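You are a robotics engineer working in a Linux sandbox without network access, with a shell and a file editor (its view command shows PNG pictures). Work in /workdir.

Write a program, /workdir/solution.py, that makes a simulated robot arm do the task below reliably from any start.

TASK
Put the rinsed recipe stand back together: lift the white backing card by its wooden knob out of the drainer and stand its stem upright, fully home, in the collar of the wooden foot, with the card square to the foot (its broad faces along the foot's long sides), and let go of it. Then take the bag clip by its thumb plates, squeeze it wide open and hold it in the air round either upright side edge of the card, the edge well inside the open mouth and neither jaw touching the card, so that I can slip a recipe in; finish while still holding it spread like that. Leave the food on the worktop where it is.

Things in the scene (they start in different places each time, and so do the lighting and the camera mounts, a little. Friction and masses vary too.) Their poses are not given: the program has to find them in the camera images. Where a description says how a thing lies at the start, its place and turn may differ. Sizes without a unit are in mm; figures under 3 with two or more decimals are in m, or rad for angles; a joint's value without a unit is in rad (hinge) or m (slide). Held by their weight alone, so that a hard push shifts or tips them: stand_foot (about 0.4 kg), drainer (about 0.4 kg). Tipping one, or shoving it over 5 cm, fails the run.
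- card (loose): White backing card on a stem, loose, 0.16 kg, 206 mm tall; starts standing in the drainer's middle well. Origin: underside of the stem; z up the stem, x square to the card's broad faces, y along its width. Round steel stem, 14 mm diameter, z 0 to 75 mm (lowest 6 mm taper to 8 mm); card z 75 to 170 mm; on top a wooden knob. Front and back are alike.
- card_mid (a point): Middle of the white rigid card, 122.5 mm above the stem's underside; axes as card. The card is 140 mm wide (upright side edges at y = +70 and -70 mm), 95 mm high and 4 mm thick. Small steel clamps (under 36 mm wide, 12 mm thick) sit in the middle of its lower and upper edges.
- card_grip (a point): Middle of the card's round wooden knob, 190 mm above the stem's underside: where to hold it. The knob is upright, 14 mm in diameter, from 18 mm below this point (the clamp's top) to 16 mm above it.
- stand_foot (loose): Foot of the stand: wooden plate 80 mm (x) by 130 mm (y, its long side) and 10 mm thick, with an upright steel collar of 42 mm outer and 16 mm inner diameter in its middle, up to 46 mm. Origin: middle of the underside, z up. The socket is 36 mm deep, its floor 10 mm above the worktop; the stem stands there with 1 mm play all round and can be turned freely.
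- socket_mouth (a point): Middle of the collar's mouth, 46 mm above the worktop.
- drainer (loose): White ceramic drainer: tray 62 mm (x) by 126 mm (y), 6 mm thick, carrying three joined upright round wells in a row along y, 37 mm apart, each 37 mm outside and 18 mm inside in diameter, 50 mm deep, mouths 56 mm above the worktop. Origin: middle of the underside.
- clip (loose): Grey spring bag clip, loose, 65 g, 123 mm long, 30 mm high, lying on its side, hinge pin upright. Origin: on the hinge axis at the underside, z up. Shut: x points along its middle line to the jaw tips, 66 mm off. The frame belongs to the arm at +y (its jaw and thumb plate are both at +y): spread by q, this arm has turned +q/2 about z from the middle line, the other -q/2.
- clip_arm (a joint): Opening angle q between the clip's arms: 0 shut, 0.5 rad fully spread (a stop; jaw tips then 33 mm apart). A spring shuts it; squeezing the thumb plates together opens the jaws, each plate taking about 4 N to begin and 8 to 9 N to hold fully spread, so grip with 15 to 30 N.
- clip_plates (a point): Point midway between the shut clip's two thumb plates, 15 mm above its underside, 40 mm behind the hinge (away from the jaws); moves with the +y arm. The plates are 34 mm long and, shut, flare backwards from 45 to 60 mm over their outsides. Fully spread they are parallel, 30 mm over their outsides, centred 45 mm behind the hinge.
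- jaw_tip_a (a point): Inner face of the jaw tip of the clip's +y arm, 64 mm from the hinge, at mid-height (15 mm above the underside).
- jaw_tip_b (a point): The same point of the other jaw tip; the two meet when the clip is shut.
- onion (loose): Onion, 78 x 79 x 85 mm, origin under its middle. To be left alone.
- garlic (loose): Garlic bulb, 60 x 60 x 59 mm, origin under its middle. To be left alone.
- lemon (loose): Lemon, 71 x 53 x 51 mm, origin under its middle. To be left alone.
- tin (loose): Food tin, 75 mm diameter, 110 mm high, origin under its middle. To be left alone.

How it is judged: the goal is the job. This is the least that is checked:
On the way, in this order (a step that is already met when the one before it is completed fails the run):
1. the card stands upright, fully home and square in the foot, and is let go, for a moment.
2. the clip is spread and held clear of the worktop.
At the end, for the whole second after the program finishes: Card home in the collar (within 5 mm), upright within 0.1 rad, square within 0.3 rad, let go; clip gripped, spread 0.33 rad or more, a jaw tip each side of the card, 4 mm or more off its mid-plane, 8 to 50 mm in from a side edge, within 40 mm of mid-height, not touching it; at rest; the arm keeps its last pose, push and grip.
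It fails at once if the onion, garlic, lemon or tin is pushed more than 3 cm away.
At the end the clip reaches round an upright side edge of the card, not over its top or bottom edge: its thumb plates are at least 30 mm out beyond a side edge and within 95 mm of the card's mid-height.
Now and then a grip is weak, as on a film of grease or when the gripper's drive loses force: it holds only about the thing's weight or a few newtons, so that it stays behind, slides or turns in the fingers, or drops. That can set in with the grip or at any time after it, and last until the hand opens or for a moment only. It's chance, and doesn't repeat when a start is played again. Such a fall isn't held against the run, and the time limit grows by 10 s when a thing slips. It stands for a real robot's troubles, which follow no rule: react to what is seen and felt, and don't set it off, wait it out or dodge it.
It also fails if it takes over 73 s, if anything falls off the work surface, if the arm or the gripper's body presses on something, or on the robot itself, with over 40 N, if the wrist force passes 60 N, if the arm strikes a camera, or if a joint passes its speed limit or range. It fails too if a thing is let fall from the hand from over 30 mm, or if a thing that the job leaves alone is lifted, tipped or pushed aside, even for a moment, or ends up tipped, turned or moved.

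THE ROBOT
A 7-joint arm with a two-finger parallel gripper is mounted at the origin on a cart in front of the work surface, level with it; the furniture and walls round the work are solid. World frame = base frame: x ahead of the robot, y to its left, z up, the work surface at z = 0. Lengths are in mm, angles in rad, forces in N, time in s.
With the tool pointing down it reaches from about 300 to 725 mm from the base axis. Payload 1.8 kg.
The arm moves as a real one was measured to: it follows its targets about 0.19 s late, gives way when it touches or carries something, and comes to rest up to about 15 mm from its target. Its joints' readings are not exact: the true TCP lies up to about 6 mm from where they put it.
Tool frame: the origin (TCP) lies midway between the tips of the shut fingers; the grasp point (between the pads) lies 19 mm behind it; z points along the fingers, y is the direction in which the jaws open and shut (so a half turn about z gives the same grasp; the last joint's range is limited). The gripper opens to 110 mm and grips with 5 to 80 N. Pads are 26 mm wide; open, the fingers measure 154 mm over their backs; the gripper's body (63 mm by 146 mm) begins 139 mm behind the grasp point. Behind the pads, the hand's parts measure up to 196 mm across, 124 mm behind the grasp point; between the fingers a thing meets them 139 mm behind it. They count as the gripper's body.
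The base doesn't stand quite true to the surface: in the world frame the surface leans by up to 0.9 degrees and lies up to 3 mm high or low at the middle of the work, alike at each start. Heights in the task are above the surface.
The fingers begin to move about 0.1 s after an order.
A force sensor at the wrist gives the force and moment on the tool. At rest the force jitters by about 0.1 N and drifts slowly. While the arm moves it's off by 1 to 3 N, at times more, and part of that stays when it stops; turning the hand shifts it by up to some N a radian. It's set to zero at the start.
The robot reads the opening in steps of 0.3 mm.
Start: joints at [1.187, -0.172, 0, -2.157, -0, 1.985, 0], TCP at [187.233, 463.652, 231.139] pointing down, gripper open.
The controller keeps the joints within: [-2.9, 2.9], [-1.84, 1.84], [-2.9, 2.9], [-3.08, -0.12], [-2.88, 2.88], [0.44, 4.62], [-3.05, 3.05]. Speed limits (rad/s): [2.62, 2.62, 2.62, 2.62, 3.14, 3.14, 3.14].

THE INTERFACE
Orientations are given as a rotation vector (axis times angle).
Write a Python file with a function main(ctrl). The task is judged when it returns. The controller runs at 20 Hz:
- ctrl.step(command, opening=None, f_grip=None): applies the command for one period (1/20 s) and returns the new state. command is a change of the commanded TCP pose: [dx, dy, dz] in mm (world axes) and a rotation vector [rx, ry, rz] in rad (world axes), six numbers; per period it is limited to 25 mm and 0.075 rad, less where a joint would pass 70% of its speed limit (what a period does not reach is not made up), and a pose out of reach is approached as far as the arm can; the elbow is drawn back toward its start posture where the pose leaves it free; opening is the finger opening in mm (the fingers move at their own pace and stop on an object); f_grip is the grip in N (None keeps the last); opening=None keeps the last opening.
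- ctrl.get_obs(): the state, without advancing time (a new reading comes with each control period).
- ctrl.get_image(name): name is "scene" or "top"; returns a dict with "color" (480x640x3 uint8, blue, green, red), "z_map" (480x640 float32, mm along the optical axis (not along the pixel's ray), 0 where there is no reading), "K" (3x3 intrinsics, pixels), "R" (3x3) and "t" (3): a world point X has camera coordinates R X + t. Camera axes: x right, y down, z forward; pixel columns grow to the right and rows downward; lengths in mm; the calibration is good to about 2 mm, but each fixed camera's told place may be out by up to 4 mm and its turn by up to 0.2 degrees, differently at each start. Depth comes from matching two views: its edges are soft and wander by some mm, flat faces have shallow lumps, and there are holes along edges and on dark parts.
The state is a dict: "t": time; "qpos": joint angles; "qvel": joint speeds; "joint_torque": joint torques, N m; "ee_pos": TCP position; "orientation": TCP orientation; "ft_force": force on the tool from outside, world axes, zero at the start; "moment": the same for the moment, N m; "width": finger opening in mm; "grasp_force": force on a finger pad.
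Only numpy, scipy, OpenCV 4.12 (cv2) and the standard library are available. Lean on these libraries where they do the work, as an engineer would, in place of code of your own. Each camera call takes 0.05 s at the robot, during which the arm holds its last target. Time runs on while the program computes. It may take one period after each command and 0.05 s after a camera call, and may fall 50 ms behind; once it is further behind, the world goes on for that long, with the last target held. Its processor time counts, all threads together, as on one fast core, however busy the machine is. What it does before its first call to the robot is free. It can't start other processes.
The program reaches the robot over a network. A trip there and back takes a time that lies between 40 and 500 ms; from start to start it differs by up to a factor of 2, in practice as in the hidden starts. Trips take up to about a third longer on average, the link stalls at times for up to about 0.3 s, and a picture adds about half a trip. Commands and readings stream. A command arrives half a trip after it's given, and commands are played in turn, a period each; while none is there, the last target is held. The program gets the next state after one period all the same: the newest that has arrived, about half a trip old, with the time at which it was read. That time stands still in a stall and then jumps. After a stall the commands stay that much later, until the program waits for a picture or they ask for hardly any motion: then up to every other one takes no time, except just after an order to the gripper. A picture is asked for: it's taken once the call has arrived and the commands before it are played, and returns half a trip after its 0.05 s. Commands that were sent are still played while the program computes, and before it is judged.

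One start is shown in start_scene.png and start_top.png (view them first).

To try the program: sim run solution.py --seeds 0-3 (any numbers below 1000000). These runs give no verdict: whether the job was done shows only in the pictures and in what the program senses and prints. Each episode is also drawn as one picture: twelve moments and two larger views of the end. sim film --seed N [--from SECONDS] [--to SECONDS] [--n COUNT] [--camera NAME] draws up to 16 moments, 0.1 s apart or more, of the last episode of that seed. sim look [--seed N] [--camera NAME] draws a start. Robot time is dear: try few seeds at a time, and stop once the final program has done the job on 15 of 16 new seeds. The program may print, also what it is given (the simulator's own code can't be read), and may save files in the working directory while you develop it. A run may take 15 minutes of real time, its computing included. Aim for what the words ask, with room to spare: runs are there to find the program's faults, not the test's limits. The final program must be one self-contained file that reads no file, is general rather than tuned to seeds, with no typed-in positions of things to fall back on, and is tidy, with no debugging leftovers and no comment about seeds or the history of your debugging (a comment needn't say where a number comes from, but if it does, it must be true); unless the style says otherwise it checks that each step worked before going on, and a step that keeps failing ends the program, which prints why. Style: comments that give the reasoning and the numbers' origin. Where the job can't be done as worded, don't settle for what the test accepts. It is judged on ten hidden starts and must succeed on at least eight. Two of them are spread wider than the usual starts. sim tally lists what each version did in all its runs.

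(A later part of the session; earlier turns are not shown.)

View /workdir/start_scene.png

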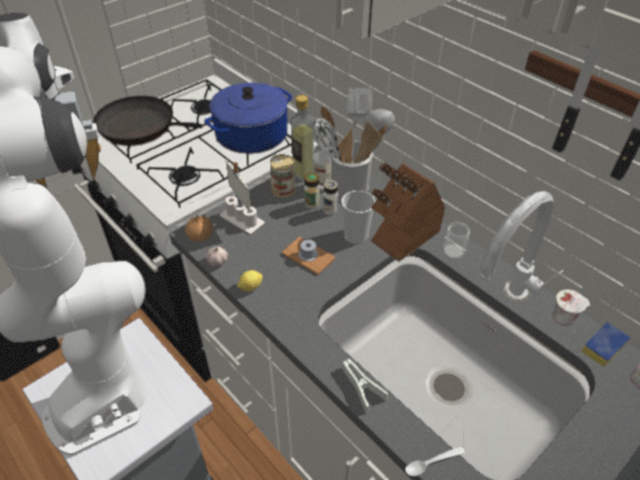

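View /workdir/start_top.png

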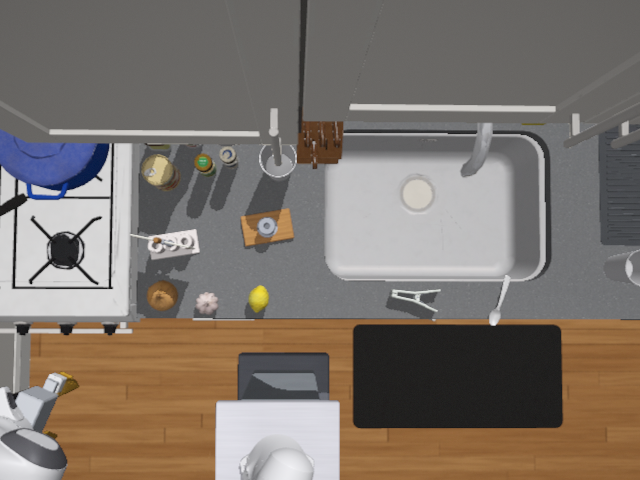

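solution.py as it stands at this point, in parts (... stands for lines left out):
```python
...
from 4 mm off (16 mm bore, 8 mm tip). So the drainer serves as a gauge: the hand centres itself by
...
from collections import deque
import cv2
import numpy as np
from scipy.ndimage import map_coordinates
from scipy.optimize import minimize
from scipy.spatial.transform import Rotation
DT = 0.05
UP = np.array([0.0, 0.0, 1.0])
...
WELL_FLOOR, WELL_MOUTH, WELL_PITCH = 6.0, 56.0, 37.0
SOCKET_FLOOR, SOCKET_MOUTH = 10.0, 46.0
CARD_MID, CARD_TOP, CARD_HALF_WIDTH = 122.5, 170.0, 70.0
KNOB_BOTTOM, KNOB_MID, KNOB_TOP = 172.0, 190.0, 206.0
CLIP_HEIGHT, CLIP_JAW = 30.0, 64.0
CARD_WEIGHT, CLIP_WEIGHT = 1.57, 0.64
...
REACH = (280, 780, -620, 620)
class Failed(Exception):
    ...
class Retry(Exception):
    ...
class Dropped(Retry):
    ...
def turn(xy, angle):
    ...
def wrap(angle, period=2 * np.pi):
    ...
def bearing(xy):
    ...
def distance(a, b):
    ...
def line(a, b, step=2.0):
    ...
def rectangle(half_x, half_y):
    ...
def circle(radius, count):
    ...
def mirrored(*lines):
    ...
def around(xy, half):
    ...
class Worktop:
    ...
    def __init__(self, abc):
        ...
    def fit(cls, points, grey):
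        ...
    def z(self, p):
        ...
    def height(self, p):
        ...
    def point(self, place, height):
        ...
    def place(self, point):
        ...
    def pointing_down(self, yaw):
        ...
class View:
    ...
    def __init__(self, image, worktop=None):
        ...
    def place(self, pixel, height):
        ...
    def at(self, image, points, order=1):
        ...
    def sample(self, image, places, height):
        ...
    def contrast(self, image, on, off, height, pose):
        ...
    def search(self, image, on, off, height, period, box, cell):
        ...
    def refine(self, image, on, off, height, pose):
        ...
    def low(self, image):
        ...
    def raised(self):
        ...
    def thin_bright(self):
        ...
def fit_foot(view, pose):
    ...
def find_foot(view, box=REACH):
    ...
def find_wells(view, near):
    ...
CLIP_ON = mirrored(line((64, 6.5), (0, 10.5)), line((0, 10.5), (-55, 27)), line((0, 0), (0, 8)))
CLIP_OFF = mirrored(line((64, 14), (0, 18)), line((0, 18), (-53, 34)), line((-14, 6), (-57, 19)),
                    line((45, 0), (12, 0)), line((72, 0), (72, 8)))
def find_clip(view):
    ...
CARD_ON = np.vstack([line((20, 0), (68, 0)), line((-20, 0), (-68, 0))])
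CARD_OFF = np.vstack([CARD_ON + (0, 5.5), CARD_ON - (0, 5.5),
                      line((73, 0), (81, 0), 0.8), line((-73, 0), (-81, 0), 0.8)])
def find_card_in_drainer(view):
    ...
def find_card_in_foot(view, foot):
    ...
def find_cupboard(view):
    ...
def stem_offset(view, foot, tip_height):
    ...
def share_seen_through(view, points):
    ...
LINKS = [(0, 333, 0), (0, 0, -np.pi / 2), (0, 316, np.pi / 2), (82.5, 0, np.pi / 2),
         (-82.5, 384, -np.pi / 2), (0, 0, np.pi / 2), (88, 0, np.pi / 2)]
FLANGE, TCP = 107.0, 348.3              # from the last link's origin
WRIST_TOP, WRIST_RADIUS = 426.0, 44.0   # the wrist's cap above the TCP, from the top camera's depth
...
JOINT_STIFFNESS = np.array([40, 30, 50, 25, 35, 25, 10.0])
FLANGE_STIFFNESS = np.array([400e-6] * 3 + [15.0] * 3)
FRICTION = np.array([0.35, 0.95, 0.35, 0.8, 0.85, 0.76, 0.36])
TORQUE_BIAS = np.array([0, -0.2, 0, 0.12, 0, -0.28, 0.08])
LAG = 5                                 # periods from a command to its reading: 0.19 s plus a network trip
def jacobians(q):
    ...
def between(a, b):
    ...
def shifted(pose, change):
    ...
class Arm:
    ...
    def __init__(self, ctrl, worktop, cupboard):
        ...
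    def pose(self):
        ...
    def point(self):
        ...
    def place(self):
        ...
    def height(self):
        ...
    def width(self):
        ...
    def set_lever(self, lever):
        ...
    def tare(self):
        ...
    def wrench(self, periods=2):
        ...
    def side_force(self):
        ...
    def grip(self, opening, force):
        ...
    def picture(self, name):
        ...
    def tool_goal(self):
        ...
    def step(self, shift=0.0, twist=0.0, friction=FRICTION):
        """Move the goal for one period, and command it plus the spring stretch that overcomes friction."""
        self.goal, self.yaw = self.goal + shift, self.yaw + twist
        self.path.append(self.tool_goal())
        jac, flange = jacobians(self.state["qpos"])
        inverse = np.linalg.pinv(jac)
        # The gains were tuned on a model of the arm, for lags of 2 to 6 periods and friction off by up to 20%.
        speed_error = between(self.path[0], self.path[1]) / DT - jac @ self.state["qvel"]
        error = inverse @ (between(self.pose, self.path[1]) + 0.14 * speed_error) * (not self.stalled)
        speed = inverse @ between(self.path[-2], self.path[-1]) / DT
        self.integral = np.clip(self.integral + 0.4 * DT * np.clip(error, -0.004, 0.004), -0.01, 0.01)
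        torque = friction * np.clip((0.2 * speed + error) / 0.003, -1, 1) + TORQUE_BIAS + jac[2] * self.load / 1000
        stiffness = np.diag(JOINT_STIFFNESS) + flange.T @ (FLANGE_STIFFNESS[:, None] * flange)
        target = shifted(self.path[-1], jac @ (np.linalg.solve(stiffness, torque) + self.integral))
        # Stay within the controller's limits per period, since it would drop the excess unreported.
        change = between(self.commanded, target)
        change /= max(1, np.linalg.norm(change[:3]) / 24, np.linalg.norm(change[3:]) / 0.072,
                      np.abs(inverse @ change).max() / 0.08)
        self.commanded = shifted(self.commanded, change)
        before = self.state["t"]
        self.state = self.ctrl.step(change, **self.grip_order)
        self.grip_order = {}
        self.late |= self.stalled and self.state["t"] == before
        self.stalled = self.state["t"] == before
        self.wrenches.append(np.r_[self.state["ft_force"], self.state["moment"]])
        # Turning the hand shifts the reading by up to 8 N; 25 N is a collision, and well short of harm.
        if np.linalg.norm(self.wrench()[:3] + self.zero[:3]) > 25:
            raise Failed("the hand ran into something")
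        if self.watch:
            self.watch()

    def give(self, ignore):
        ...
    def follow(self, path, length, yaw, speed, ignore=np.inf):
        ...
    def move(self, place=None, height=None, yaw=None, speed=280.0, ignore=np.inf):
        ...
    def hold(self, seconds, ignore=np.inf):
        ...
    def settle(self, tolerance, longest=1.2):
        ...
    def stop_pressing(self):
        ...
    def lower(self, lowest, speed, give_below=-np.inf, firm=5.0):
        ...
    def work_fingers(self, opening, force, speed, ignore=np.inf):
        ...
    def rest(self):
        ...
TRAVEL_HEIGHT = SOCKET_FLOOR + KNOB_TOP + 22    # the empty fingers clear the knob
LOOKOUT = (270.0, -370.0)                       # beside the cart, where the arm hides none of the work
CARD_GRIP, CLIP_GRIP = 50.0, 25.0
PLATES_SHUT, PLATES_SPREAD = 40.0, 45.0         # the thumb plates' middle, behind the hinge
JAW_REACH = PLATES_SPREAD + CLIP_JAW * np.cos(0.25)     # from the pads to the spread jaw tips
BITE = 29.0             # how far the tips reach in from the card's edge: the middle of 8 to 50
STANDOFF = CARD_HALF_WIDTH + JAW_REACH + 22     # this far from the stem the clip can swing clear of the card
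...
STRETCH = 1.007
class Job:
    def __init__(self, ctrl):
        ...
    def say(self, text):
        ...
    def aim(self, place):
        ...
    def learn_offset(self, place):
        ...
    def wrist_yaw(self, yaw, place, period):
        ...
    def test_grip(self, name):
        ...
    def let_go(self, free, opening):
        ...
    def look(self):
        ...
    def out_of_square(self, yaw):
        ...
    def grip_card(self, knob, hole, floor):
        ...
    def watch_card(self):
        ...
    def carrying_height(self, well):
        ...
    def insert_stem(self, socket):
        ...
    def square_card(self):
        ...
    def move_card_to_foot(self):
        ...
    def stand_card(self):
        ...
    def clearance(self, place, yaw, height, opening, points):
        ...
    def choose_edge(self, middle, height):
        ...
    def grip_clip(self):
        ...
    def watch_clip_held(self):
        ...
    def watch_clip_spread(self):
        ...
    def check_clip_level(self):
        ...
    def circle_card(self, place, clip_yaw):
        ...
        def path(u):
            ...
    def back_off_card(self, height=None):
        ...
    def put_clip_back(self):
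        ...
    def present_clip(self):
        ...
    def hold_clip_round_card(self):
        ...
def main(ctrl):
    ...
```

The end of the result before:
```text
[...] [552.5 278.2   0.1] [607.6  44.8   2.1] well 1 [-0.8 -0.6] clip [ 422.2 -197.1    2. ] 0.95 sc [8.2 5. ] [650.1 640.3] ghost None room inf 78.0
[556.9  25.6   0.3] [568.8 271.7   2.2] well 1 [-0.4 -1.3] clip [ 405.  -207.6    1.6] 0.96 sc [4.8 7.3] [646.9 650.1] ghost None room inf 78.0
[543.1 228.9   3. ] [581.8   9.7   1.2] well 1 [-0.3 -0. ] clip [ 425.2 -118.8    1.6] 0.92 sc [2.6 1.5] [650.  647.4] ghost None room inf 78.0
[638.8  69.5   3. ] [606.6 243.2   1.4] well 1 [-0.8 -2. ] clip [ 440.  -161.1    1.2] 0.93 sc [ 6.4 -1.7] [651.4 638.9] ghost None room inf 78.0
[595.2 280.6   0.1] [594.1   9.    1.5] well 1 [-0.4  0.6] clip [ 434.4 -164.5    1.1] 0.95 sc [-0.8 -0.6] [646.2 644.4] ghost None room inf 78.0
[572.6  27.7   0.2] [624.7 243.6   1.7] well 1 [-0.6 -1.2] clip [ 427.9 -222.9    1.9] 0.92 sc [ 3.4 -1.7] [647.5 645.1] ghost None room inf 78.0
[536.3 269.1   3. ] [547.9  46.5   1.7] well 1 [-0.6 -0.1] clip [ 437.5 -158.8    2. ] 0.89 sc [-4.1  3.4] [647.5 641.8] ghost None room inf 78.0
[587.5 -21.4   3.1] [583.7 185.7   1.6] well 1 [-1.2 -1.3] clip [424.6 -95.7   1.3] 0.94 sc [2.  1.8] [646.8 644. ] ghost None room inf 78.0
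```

```bash
cd /workdir; sed -i 's/shifts the reading by up to 8 N/shifts the reading by up to about 9 N/; s/# The hand hides the jaws from both cameras now, so the last check is by the arm.s own readings./# Here the arm mostly hides the jaws from both cameras, so the last check is by its own readings./' solution.py; sed -n '/the job$/,$p' solution.py; awk 'length>120' solution.py; wc -l solution.py
```

```bash
cd /workdir; sim run solution.py --seeds 1000-1007 | sed 's/(forces smoothed.*limit)//' | grep -v printed: | tee logs/final1.txt
```

```text
# ------------------------------------------------------------------------------------ the job

TRAVEL_HEIGHT = SOCKET_FLOOR + KNOB_TOP + 22    # the empty fingers clear the knob
LOOKOUT = (270.0, -370.0)                       # beside the cart, where the arm hides none of the work
CARD_GRIP, CLIP_GRIP = 50.0, 25.0
PLATES_SHUT, PLATES_SPREAD = 40.0, 45.0         # the thumb plates' middle, behind the hinge
JAW_REACH = PLATES_SPREAD + CLIP_JAW * np.cos(0.25)     # from the pads to the spread jaw tips
BITE = 29.0             # how far the tips reach in from the card's edge: the middle of 8 to 50
STANDOFF = CARD_HALF_WIDTH + JAW_REACH + 22     # this far from the stem the clip can swing clear of the card
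# The joint readings put the TCP about 4 mm further from the base than the cameras do (mean of trials).
STRETCH = 1.007


class Job:
    def __init__(self, ctrl):
        self.top, self.scene = View(ctrl.get_image("top")), View(ctrl.get_image("scene"))
        self.foot = find_foot(self.top)
        if self.foot is None:
            raise Failed("the foot is not to be seen")
        self.clip = self.clip_home = find_clip(self.top)
        if self.clip is None:
            raise Failed("the clip is not to be seen")
        # Each camera's told place is off by its own few mm, so start from their mean.
        self.scene_shift = (fit_foot(self.scene, self.foot) - self.foot) * [1, 1, 0]
        self.offset = np.clip(self.scene_shift[:2] / 2, -5, 5)
        worktop = Worktop((self.top.worktop.abc + self.scene.worktop.abc) / 2)
        level = worktop.z(self.foot)
        self.worktop = Worktop(worktop.abc + [0, 0, np.clip(level, -4, 4) - level])    # said to be near z = 0
        self.arm = Arm(ctrl, self.worktop, find_cupboard(self.scene))
        self.card = None                # pose of the card's top edge, once it stands in the foot
        self.flip = 0.0                 # clip's yaw less the tool's: 0 or pi
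        self.clip_down = 0.0            # tool height at which the held clip lies on the worktop
        self.weak_periods = 0

    def say(self, text):
        print(f"{self.arm.state['t']:5.1f} s  {text}")

    def aim(self, place):
        """The arm's coordinates for a place in the top picture."""
        return np.asarray(place)[:2] * STRETCH + self.offset

    def learn_offset(self, place):
        """The stem is at `place`. Only across the pads does that say where the hand is."""
        across = turn([0, 1], self.arm.yaw)
        self.offset = self.offset + across * ((self.arm.place - self.aim(place)) @ across)

    def wrist_yaw(self, yaw, place, period):
        """`yaw`, give or take whole periods, nearest the present one within the last joint's range."""
        choices = yaw + period * np.arange(-4, 5)
        strain = np.maximum(np.abs(choices - bearing(place)) - 2.75, 0)     # the joint stops at 3.05
        return choices[np.argmin(100 * strain + np.abs(choices - self.arm.yaw))]

    def test_grip(self, name):
        """Press the gripped thing onto what it stands on: a weak grip slides now, where nothing can fall."""
        arm = self.arm
        place, height = self.worktop.place(arm.goal), arm.height
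        arm.tare()
        for _ in range(16):
            arm.step(-1.2 * self.worktop.normal)
            slid = height - arm.height
            if arm.wrench()[2] > 5.5 or slid > 3:         # with the lag the push reaches about 8 N
                break
        arm.stop_pressing()
        if slid > 3:
            raise Retry(f"the grip on the {name} is weak: it slid under a light push")
        arm.move(place)

    def let_go(self, free, opening):
        """Open slowly as far as `free`, so as not to flick the thing, then on to `opening`."""
        arm = self.arm
        arm.watch, arm.load = None, 0.0
        arm.work_fingers(free, 10, 45)
        arm.grip(opening, 20)
        arm.hold(0.3)
        arm.set_lever(0.0)

    def look(self):
        """Take the empty hand out of the way and see where everything is now."""
        arm = self.arm
        arm.move(height=TRAVEL_HEIGHT, speed=200)
        arm.move(LOOKOUT, yaw=self.wrist_yaw(arm.yaw, LOOKOUT, np.pi), speed=350)
        self.top = View(arm.picture("top"), self.top.worktop)
        self.scene = View(arm.picture("scene"), self.scene.worktop)
        self.foot = find_foot(self.top, around(self.foot, 130))
        if self.foot is None:
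            raise Failed("the foot is hidden or knocked over")
        self.card = find_card_in_foot(self.top, self.foot)

    def out_of_square(self, yaw):
        return wrap(self.foot[2] + np.pi / 2 - yaw, np.pi)

    # ---- the card

    def grip_card(self, knob, hole, floor):
        """Grip the card, which stands in `hole`, so that it ends upright and the hole is not pushed."""
        arm = self.arm
        arm.grip(60, 5)
        arm.move(self.aim(knob), TRAVEL_HEIGHT, self.wrist_yaw(knob[2], knob, np.pi), speed=320)
        arm.settle(4)
        # The pads close across the card's faces, their tips level with the knob's lower end. There they
        # cover the whole knob, and too low they would still pass the clamp, which is thinner than it.
        arm.move(height=floor + KNOB_BOTTOM + 1, speed=80)
        arm.settle(1.2)
        arm.set_lever(arm.height - floor)                 # from now on steer the stem's tip
        arm.grip(44, 5)
        arm.hold(0.3)
        arm.tare()
        arm.work_fingers(8, 5, 40, ignore=0.12)
        if distance(knob, hole) > 4:                      # it leans: right it while it can turn in the pads
            arm.move(arm.place + hole[:2] - knob[:2], ignore=0.12)
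        # At 5 N the pads press the stem sideways with under 1 N, too little to slide the drainer.
        # The hand follows that force, and the grip is tightened only as it fades.
        for force in (5, 8, 14, 25, CARD_GRIP):
            arm.grip(0, force)
            arm.hold(0.2, ignore=0.12)
            for _ in range(25):
                if np.linalg.norm(arm.side_force()) < 0.3:
                    break
                arm.hold(DT, ignore=0.12)
        if not 5 < arm.width < 17:                        # the 14 mm knob reads about 10 in the soft pads
            raise Retry("the knob is not between the fingers")
        self.learn_offset(hole)
        arm.watch = self.watch_card

    def watch_card(self):
        if self.arm.width < 4:
            raise Dropped("the card slid out of the fingers")

    def carrying_height(self, well):
        """Height for the stem's tip: 22 mm, most of what the knob can slide, over all that is on the way."""
        way = line(well, self.foot[:2], 10)
        standing = (self.top.height > WELL_MOUTH) & (self.top.height < 120)      # no food is taller; cupboards are
        points = self.top.cloud[standing & (distance(self.top.cloud, well) > 90)]
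        points = points[distance(points[:, None], way).min(1) < 20]
        tallest = np.percentile(self.worktop.height(points), 90) if len(points) > 40 else WELL_MOUTH
        return tallest + 22

    def insert_stem(self, socket):
        """Lower the stem into the socket expected at `socket`, trying round about if it meets the collar."""
        arm = self.arm
        hover = SOCKET_MOUTH + 8
        # The card may hang lower than it was gripped, so the whole way down is felt for.
        arm.hold(0.25)
        arm.tare()
        if arm.lower(hover + 9, 45, firm=6.0) is not None:
            arm.set_lever(arm.lever + arm.height - SOCKET_MOUTH)
        arm.move(height=hover)
        # Tries 6 mm apart leave no point more than 3.5 mm from one of them.
        grid = 6.0 * np.array([(i + j / 2, j * np.sqrt(3) / 2) for i in range(-7, 8) for j in range(-7, 8)])
        untried, tried, sightings = socket + grid, socket, []
        for attempt in range(16):
            if attempt < 3:
                # If the card has swung in the fingers only the camera can tell. Its guess is coarser
                # than the gauge's, so it counts only if it is far off or the gauge's has missed.
                arm.hold(0.25)
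                view = View(arm.picture("scene"), self.scene.worktop)
                sightings.append(arm.place - stem_offset(view, self.foot + self.scene_shift, arm.height))
            seen = np.mean(sightings, axis=0)
            trust = 1.0 if distance(seen, socket) > 14 else 0.5 * (attempt > 0)
            tried = untried[distance(untried, socket + trust * (seen - socket)).argmin()]
            untried = untried[distance(untried, tried) > 1]
            arm.move(tried)
            arm.settle(1.3, 0.8)
            arm.tare()
            began = arm.lower(SOCKET_FLOOR - 6, 24, give_below=SOCKET_MOUTH - 1)
            if began is None:
                raise Failed("the stem met neither the collar nor the socket's floor")
            if began < SOCKET_MOUTH - 6:
                self.say(f"stem in the socket at try {attempt + 1}, its tip {arm.height:.1f} mm up")
                return
            if abs(arm.height - SOCKET_MOUTH) > 3:        # it stands on the collar, so it has slid in the pads
                arm.set_lever(arm.lever + arm.height - SOCKET_MOUTH)
            arm.move(height=SOCKET_MOUTH + 6)
        raise Failed("the stem does not find the socket")

    def square_card(self):
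        """Turn the card in the socket; turning it in the air would swing a stem that is off the tool's axis."""
        arm = self.arm
        arm.move(yaw=arm.yaw + self.out_of_square(arm.yaw), ignore=0.4)
        arm.hold(0.4, ignore=0.4)
        self.learn_offset(self.foot)

    def move_card_to_foot(self):
        arm = self.arm
        knob = find_card_in_drainer(self.top)
        if knob is None:
            raise Failed("the card stands neither in the drainer nor in the foot")
        wells = find_wells(self.top, knob)
        well = wells[distance(wells, knob).argmin()]
        if distance(well, knob) > 28:                     # 2 mm of play lets the knob lean about 20 mm
            raise Failed("the card does not stand in a well")
        height = self.carrying_height(well)
        self.grip_card(knob, well, WELL_FLOOR)
        socket = arm.place + (self.foot[:2] - well) * STRETCH
        self.test_grip("card")
        arm.load = CARD_WEIGHT
        arm.move(height=WELL_MOUTH - 8, speed=50, ignore=0.45)
        if arm.state["grasp_force"] < 0.3 * CARD_GRIP:    # the well is the last safe place to set it down
            arm.lower(WELL_FLOOR, 50, give_below=WELL_MOUTH)
            raise Retry("the grip on the card has lost its force")
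        self.say("card lifted")
        arm.move(height=height)
        arm.move(socket, speed=220)
        self.insert_stem(socket)

    def stand_card(self):
        for _ in range(4):
            try:
                if self.card is None:
                    self.move_card_to_foot()
                else:
                    knob = self.foot[:2] + (self.card - self.foot)[:2] * KNOB_MID / CARD_TOP
                    self.grip_card(np.r_[knob, self.card[2]], self.foot, SOCKET_FLOOR)
                self.square_card()
            except Retry as why:
                self.say(why)
            self.let_go(24, 60)
            self.look()
            if self.card is not None:
                askew = self.out_of_square(self.card[2])
                self.say(f"card stands in the foot, {abs(askew):.2f} rad off square, "
                         f"leaning {distance(self.card, self.foot) / CARD_TOP:.2f} rad")
                if abs(askew) < 0.12:
                    return
        raise Failed("the card would not stand square in the foot")

    # ---- the clip

    def clearance(self, place, yaw, height, opening, points):
        """Room between `points` and the hand, a wedge of fingers under the 63 x 146 body."""
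        points = points[distance(points, place) < 160]
        up = self.worktop.height(points) - height
        x, y = np.abs(turn(points[:, :2] - place, -yaw)).T
        body = up > 140
        gap = np.hypot(np.maximum(x - np.where(body, 32, 16), 0),
                       np.maximum(y - np.where(body, 73, opening / 2 + np.clip(10 + 0.35 * up, 0, 40)), 0))
        gap = np.sort(gap[(up > 0) & (up < 330)])
        return gap[12] if len(gap) > 12 else np.inf       # a dozen points may be strays

    def choose_edge(self, middle, height):
        """The clip's yaw at the end: toward the nearer side edge, unless the hand has no room there."""
        clutter = np.vstack([view.cloud[(view.height > height) & (view.cloud[..., 0] > middle[0] + 45)]
                             for view in (self.top, self.scene)])        # what stands behind the card
        choices = []
        for yaw in (self.card[2], self.card[2] + np.pi):
            stations = middle - turn([(CARD_HALF_WIDTH + JAW_REACH - BITE, 0), (STANDOFF, 0)], yaw)
            room = min(self.clearance(station, yaw, height, 30, clutter) for station in stations)
            room = min(room, 750 - np.linalg.norm(stations[1]))          # 18 to spare is about the arm's reach
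            choices.append((-min(room, 18), distance(stations[1], self.clip), yaw))
        return min(choices)[2]

    def grip_clip(self):
        arm = self.arm
        grasp = self.aim(self.clip[:2] + turn([-PLATES_SHUT, 0], self.clip[2]))
        yaw = self.wrist_yaw(self.clip[2], grasp, np.pi)
        self.flip = abs(wrap(self.clip[2] - yaw))
        others = self.top.cloud[(self.top.height > CLIP_HEIGHT + 5) & (distance(self.top.cloud, grasp) < 160)]
        others = others[distance(others[:, None], self.clip[:2] + turn(CLIP_ON, self.clip[2])).min(1) > 14]
        if self.clearance(grasp, yaw, 5, 84, others) < 2:
            raise Failed("the clip lies where the fingers have no room")
        arm.grip(84, CLIP_GRIP)                           # 12 mm to spare beside each flared plate
        arm.move(grasp, yaw=yaw)
        arm.move(height=CLIP_HEIGHT + 15)
        arm.settle(2)
        arm.tare()
        # The pads must cover the plates' height without resting on the worktop, so feel for it.
        touched = arm.lower(-8, 30, firm=4.0)
        if touched is not None and arm.height > 16:
            raise Retry("a finger came down on something beside the thumb plates")
        self.clip_down = 5 + (0 if touched is None else arm.height)
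        arm.move(grasp, self.clip_down)
        arm.settle(1.5, 0.6)
        arm.work_fingers(20, CLIP_GRIP, 70)
        arm.hold(0.3)
        if not 24 < arm.width < 33:                       # the spread plates, 30 mm, read 28 in the soft pads
            raise Retry(f"the clip is not spread (fingers {arm.width:.0f} mm apart)")
        arm.watch, self.weak_periods = self.watch_clip_spread, 0
        self.test_grip("clip")
        arm.load = CLIP_WEIGHT

    def watch_clip_held(self):
        if self.arm.width < 23:
            raise Dropped("the clip slid out of the fingers")

    def watch_clip_spread(self):
        self.watch_clip_held()
        # The plates need 9 N to stay spread; at 34 mm the clip is still open by about 0.4 rad.
        weak = self.arm.width > 34 or self.arm.state["grasp_force"] < 10
        self.weak_periods = self.weak_periods + 1 if weak else 0
        if self.weak_periods == 4:
            raise Retry("the grip no longer holds the clip spread")

    def check_clip_level(self):
        """A clip that turns in the pads changes no reading but the depth: its jaws are gone from their place."""
        view = View(self.arm.picture("scene"), self.scene.worktop)
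        jaws = np.array([(PLATES_SPREAD + 0.97 * d, side * (7 + 0.25 * d), z)
                         for d in range(26, 62, 5) for side in (-1, 1) for z in (-16, -10, -4)])
        position, rotation = self.arm.pose
        gone = share_seen_through(view, position + rotation.apply(jaws * [np.cos(self.flip), 1, 1]))
        if gone > 0.25:                                   # a level clip gave 0.1 at most in trials
            raise Retry(f"the clip has turned in the fingers ({gone:.0%} of its jaws out of place)")

    def circle_card(self, place, clip_yaw):
        """Take the clip to `place` round the robot's side of the card, keeping STANDOFF from its stem."""
        arm = self.arm
        centre, height = self.aim(self.foot), self.worktop.height(arm.goal)
        ends = np.array([self.worktop.place(arm.goal), place]) - centre
        radii, angles = np.linalg.norm(ends, axis=1), bearing(ends.T) % (2 * np.pi)

        def path(u):
            return self.worktop.point(centre + turn([np.interp(u, [0, 1], radii), 0],
                                                    np.interp(u, [0, 1], angles)), height)

        length = np.hypot(radii[1] - radii[0], radii.mean() * (angles[1] - angles[0]))
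        arm.follow(path, length, self.wrist_yaw(clip_yaw - self.flip, place, 2 * np.pi), 240)

    def back_off_card(self, height=None):
        """Draw the hand straight away from the stem until the clip is clear of the card."""
        away = self.arm.place - self.aim(self.foot)
        if np.linalg.norm(away) < STANDOFF - 8:
            self.arm.move(self.aim(self.foot) + turn([STANDOFF, 0], bearing(away)), height, speed=100)

    def put_clip_back(self):
        """Lay a badly held clip where it first lay, known to be free; the worktop presses it level again."""
        arm = self.arm
        arm.watch = self.watch_clip_held
        if arm.height > 35:
            self.back_off_card()
            self.circle_card(self.aim(self.clip_home[:2] + turn([-PLATES_SHUT, 0], self.clip_home[2])),
                             self.clip_home[2])
            arm.hold(0.3)
        arm.grip(20, 14)
        arm.tare()
        arm.lower(self.clip_down + 2, 55, firm=14.0)

    def present_clip(self):
        arm = self.arm
        middle = self.aim(self.foot[:2] + (self.card - self.foot)[:2] * CARD_MID / CARD_TOP)
        level = SOCKET_FLOOR + CARD_MID - CLIP_HEIGHT / 2
        yaw = self.choose_edge(middle, level)
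        self.grip_clip()
        self.say(f"clip spread, fingers {arm.width:.1f} mm apart")
        if distance(arm.place, self.aim(self.foot)) < STANDOFF - 8:
            arm.move(height=self.clip_down + 35)
            self.back_off_card(self.clip_down + WELL_MOUTH + 5)
        arm.move(height=self.clip_down + level, speed=150)
        # Arrive with the jaws at least 1 rad off the scene camera's line of sight, or the fingers hide them.
        station = middle - turn([STANDOFF, 0], yaw)
        sight = bearing(station - self.scene.eye[:2])
        aside = wrap(yaw - sight)
        self.circle_card(station, sight + np.copysign(max(abs(aside), 1.0), aside))
        arm.hold(0.15)
        self.check_clip_level()
        arm.move(yaw=arm.yaw + wrap(yaw - self.flip - arm.yaw))
        arm.settle(2.5, 0.6)
        arm.move(middle - turn([CARD_HALF_WIDTH + JAW_REACH - BITE, 0], yaw), speed=60)
        arm.settle(1.5, 0.8)
        arm.rest()
        # Here the arm mostly hides the jaws from both cameras, so the last check is by its own readings.
        miss = np.linalg.norm(arm.point - arm.goal)
        if miss > 6:
            raise Retry(f"the hand stopped {miss:.0f} mm from its place")
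        self.say(f"clip held round the card's edge, fingers {arm.width:.1f} mm apart, hand {miss:.1f} mm off its aim")

    def hold_clip_round_card(self):
        for attempt in range(4):
            self.clip = find_clip(self.top)
            if self.clip is None and attempt == 0:
                self.clip = self.clip_home                # not yet touched, so the first picture holds
            if self.clip is None:
                raise Failed("the clip does not lie on its side on the worktop")
            try:
                return self.present_clip()
            except Retry as why:
                self.say(why)
                if self.arm.load and not isinstance(why, Dropped):
                    try:
                        self.put_clip_back()
                    except Dropped as why:
                        self.say(why)
            self.let_go(64, 84)
            self.look()
            if self.card is None or abs(self.out_of_square(self.card[2])) > 0.2:
                self.stand_card()
        raise Failed("the clip could not be held round the card")


def main(ctrl):
    try:
        job = Job(ctrl)
        job.stand_card()
        job.hold_clip_round_card()
    except Failed as why:
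        print("Stopped:", why)
920 solution.py
```

```text
seed 1000: ran (31.54 s, 0.61 s of it while the program computed)
  peaks : {'wrist_N': 8.53, 'joint_speed': 0.28}
      8.2 s  card lifted
     13.9 s  stem in the socket at try 1, its tip 9.4 mm up
     17.8 s  card stands in the foot, 0.01 rad off square, leaning 0.01 rad
     25.6 s  clip spread, fingers 28.0 mm apart
     30.2 s  clip held round the card's edge, fingers 28.0 mm apart, hand 0.9 mm off its aim
seed 1001: ran (32.51 s, 0.63 s of it while the program computed)
  peaks : {'wrist_N': 8.89, 'joint_speed': 0.38}
      8.3 s  card lifted
     14.4 s  stem in the socket at try 1, its tip 10.9 mm up
     18.7 s  card stands in the foot, 0.00 rad off square, leaning 0.01 rad
     26.4 s  clip spread, fingers 27.7 mm apart
     31.1 s  clip held round the card's edge, fingers 27.7 mm apart, hand 1.3 mm off its aim
seed 1002: ran (31.52 s, 0.64 s of it while the program computed)
  peaks : {'wrist_N': 8.02, 'joint_speed': 0.29}
      8.6 s  card lifted
     14.5 s  stem in the socket at try 1, its tip 9.8 mm up
     18.4 s  card stands in the foot, 0.01 rad off square, leaning 0.00 rad
     26.1 s  clip spread, fingers 27.7 mm apart
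     30.2 s  clip held round the card's edge, fingers 27.7 mm apart, hand 0.7 mm off its aim
seed 1003: ran (33.41 s, 0.69 s of it while the program computed)
  peaks : {'wrist_N': 8.35, 'joint_speed': 0.46}
      8.2 s  card lifted
     14.3 s  stem in the socket at try 1, its tip 9.2 mm up
     18.7 s  card stands in the foot, 0.00 rad off square, leaning 0.00 rad
     26.4 s  clip spread, fingers 27.7 mm apart
     32.0 s  clip held round the card's edge, fingers 27.7 mm apart, hand 1.7 mm off its aim
seed 1004: ran (34.17 s, 0.66 s of it while the program computed)
  peaks : {'wrist_N': 8.51, 'joint_speed': 0.31}
      9.0 s  card lifted
     15.6 s  stem in the socket at try 1, its tip 9.8 mm up
     20.1 s  card stands in the foot, 0.01 rad off square, leaning 0.00 rad
     27.8 s  clip spread, fingers 28.0 mm apart
     32.8 s  clip held round the card's edge, fingers 28.0 mm apart, hand 0.5 mm off its aim
seed 1005: ran (33.16 s, 0.65 s of it while the program computed)
  peaks : {'wrist_N': 8.47, 'joint_speed': 0.42}
      8.7 s  card lifted
     14.9 s  stem in the socket at try 1, its tip 8.8 mm up
     19.0 s  card stands in the foot, 0.01 rad off square, leaning 0.00 rad
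     26.8 s  clip spread, fingers 27.7 mm apart
     31.8 s  clip held round the card's edge, fingers 27.7 mm apart, hand 0.5 mm off its aim
seed 1006: ran (31.11 s, 0.73 s of it while the program computed)
  peaks : {'wrist_N': 9.11, 'joint_speed': 0.28}
      8.1 s  card lifted
     13.8 s  stem in the socket at try 1, its tip 9.7 mm up
     17.9 s  card stands in the foot, 0.00 rad off square, leaning 0.00 rad
     25.6 s  clip spread, fingers 27.7 mm apart
     29.8 s  clip held round the card's edge, fingers 27.7 mm apart, hand 0.6 mm off its aim
seed 1007: ran (32.16 s, 0.66 s of it while the program computed)
  peaks : {'wrist_N': 15.47, 'joint_speed': 0.41}
      8.2 s  card lifted
     14.2 s  stem in the socket at try 1, its tip 8.9 mm up
     18.4 s  card stands in the foot, 0.00 rad off square, leaning 0.01 rad
     26.1 s  clip spread, fingers 27.7 mm apart
     30.8 s  clip held round the card's edge, fingers 27.7 mm apart, hand 1.0 mm off its aim
seed 1000 drawn, picture: /workdir/pics/film_96_1000.png
seed 1001 drawn, picture: /workdir/pics/film_96_1001.png
seed 1002 drawn, picture: /workdir/pics/film_96_1002.png
seed 1003 drawn, picture: /workdir/pics/film_96_1003.png
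seed 1004 drawn, picture: /workdir/pics/film_96_1004.png
seed 1005 drawn, picture: /workdir/pics/film_96_1005.png
seed 1006 drawn, picture: /workdir/pics/film_96_1006.png
seed 1007 drawn, picture: /workdir/pics/film_96_1007.png
8 run
```

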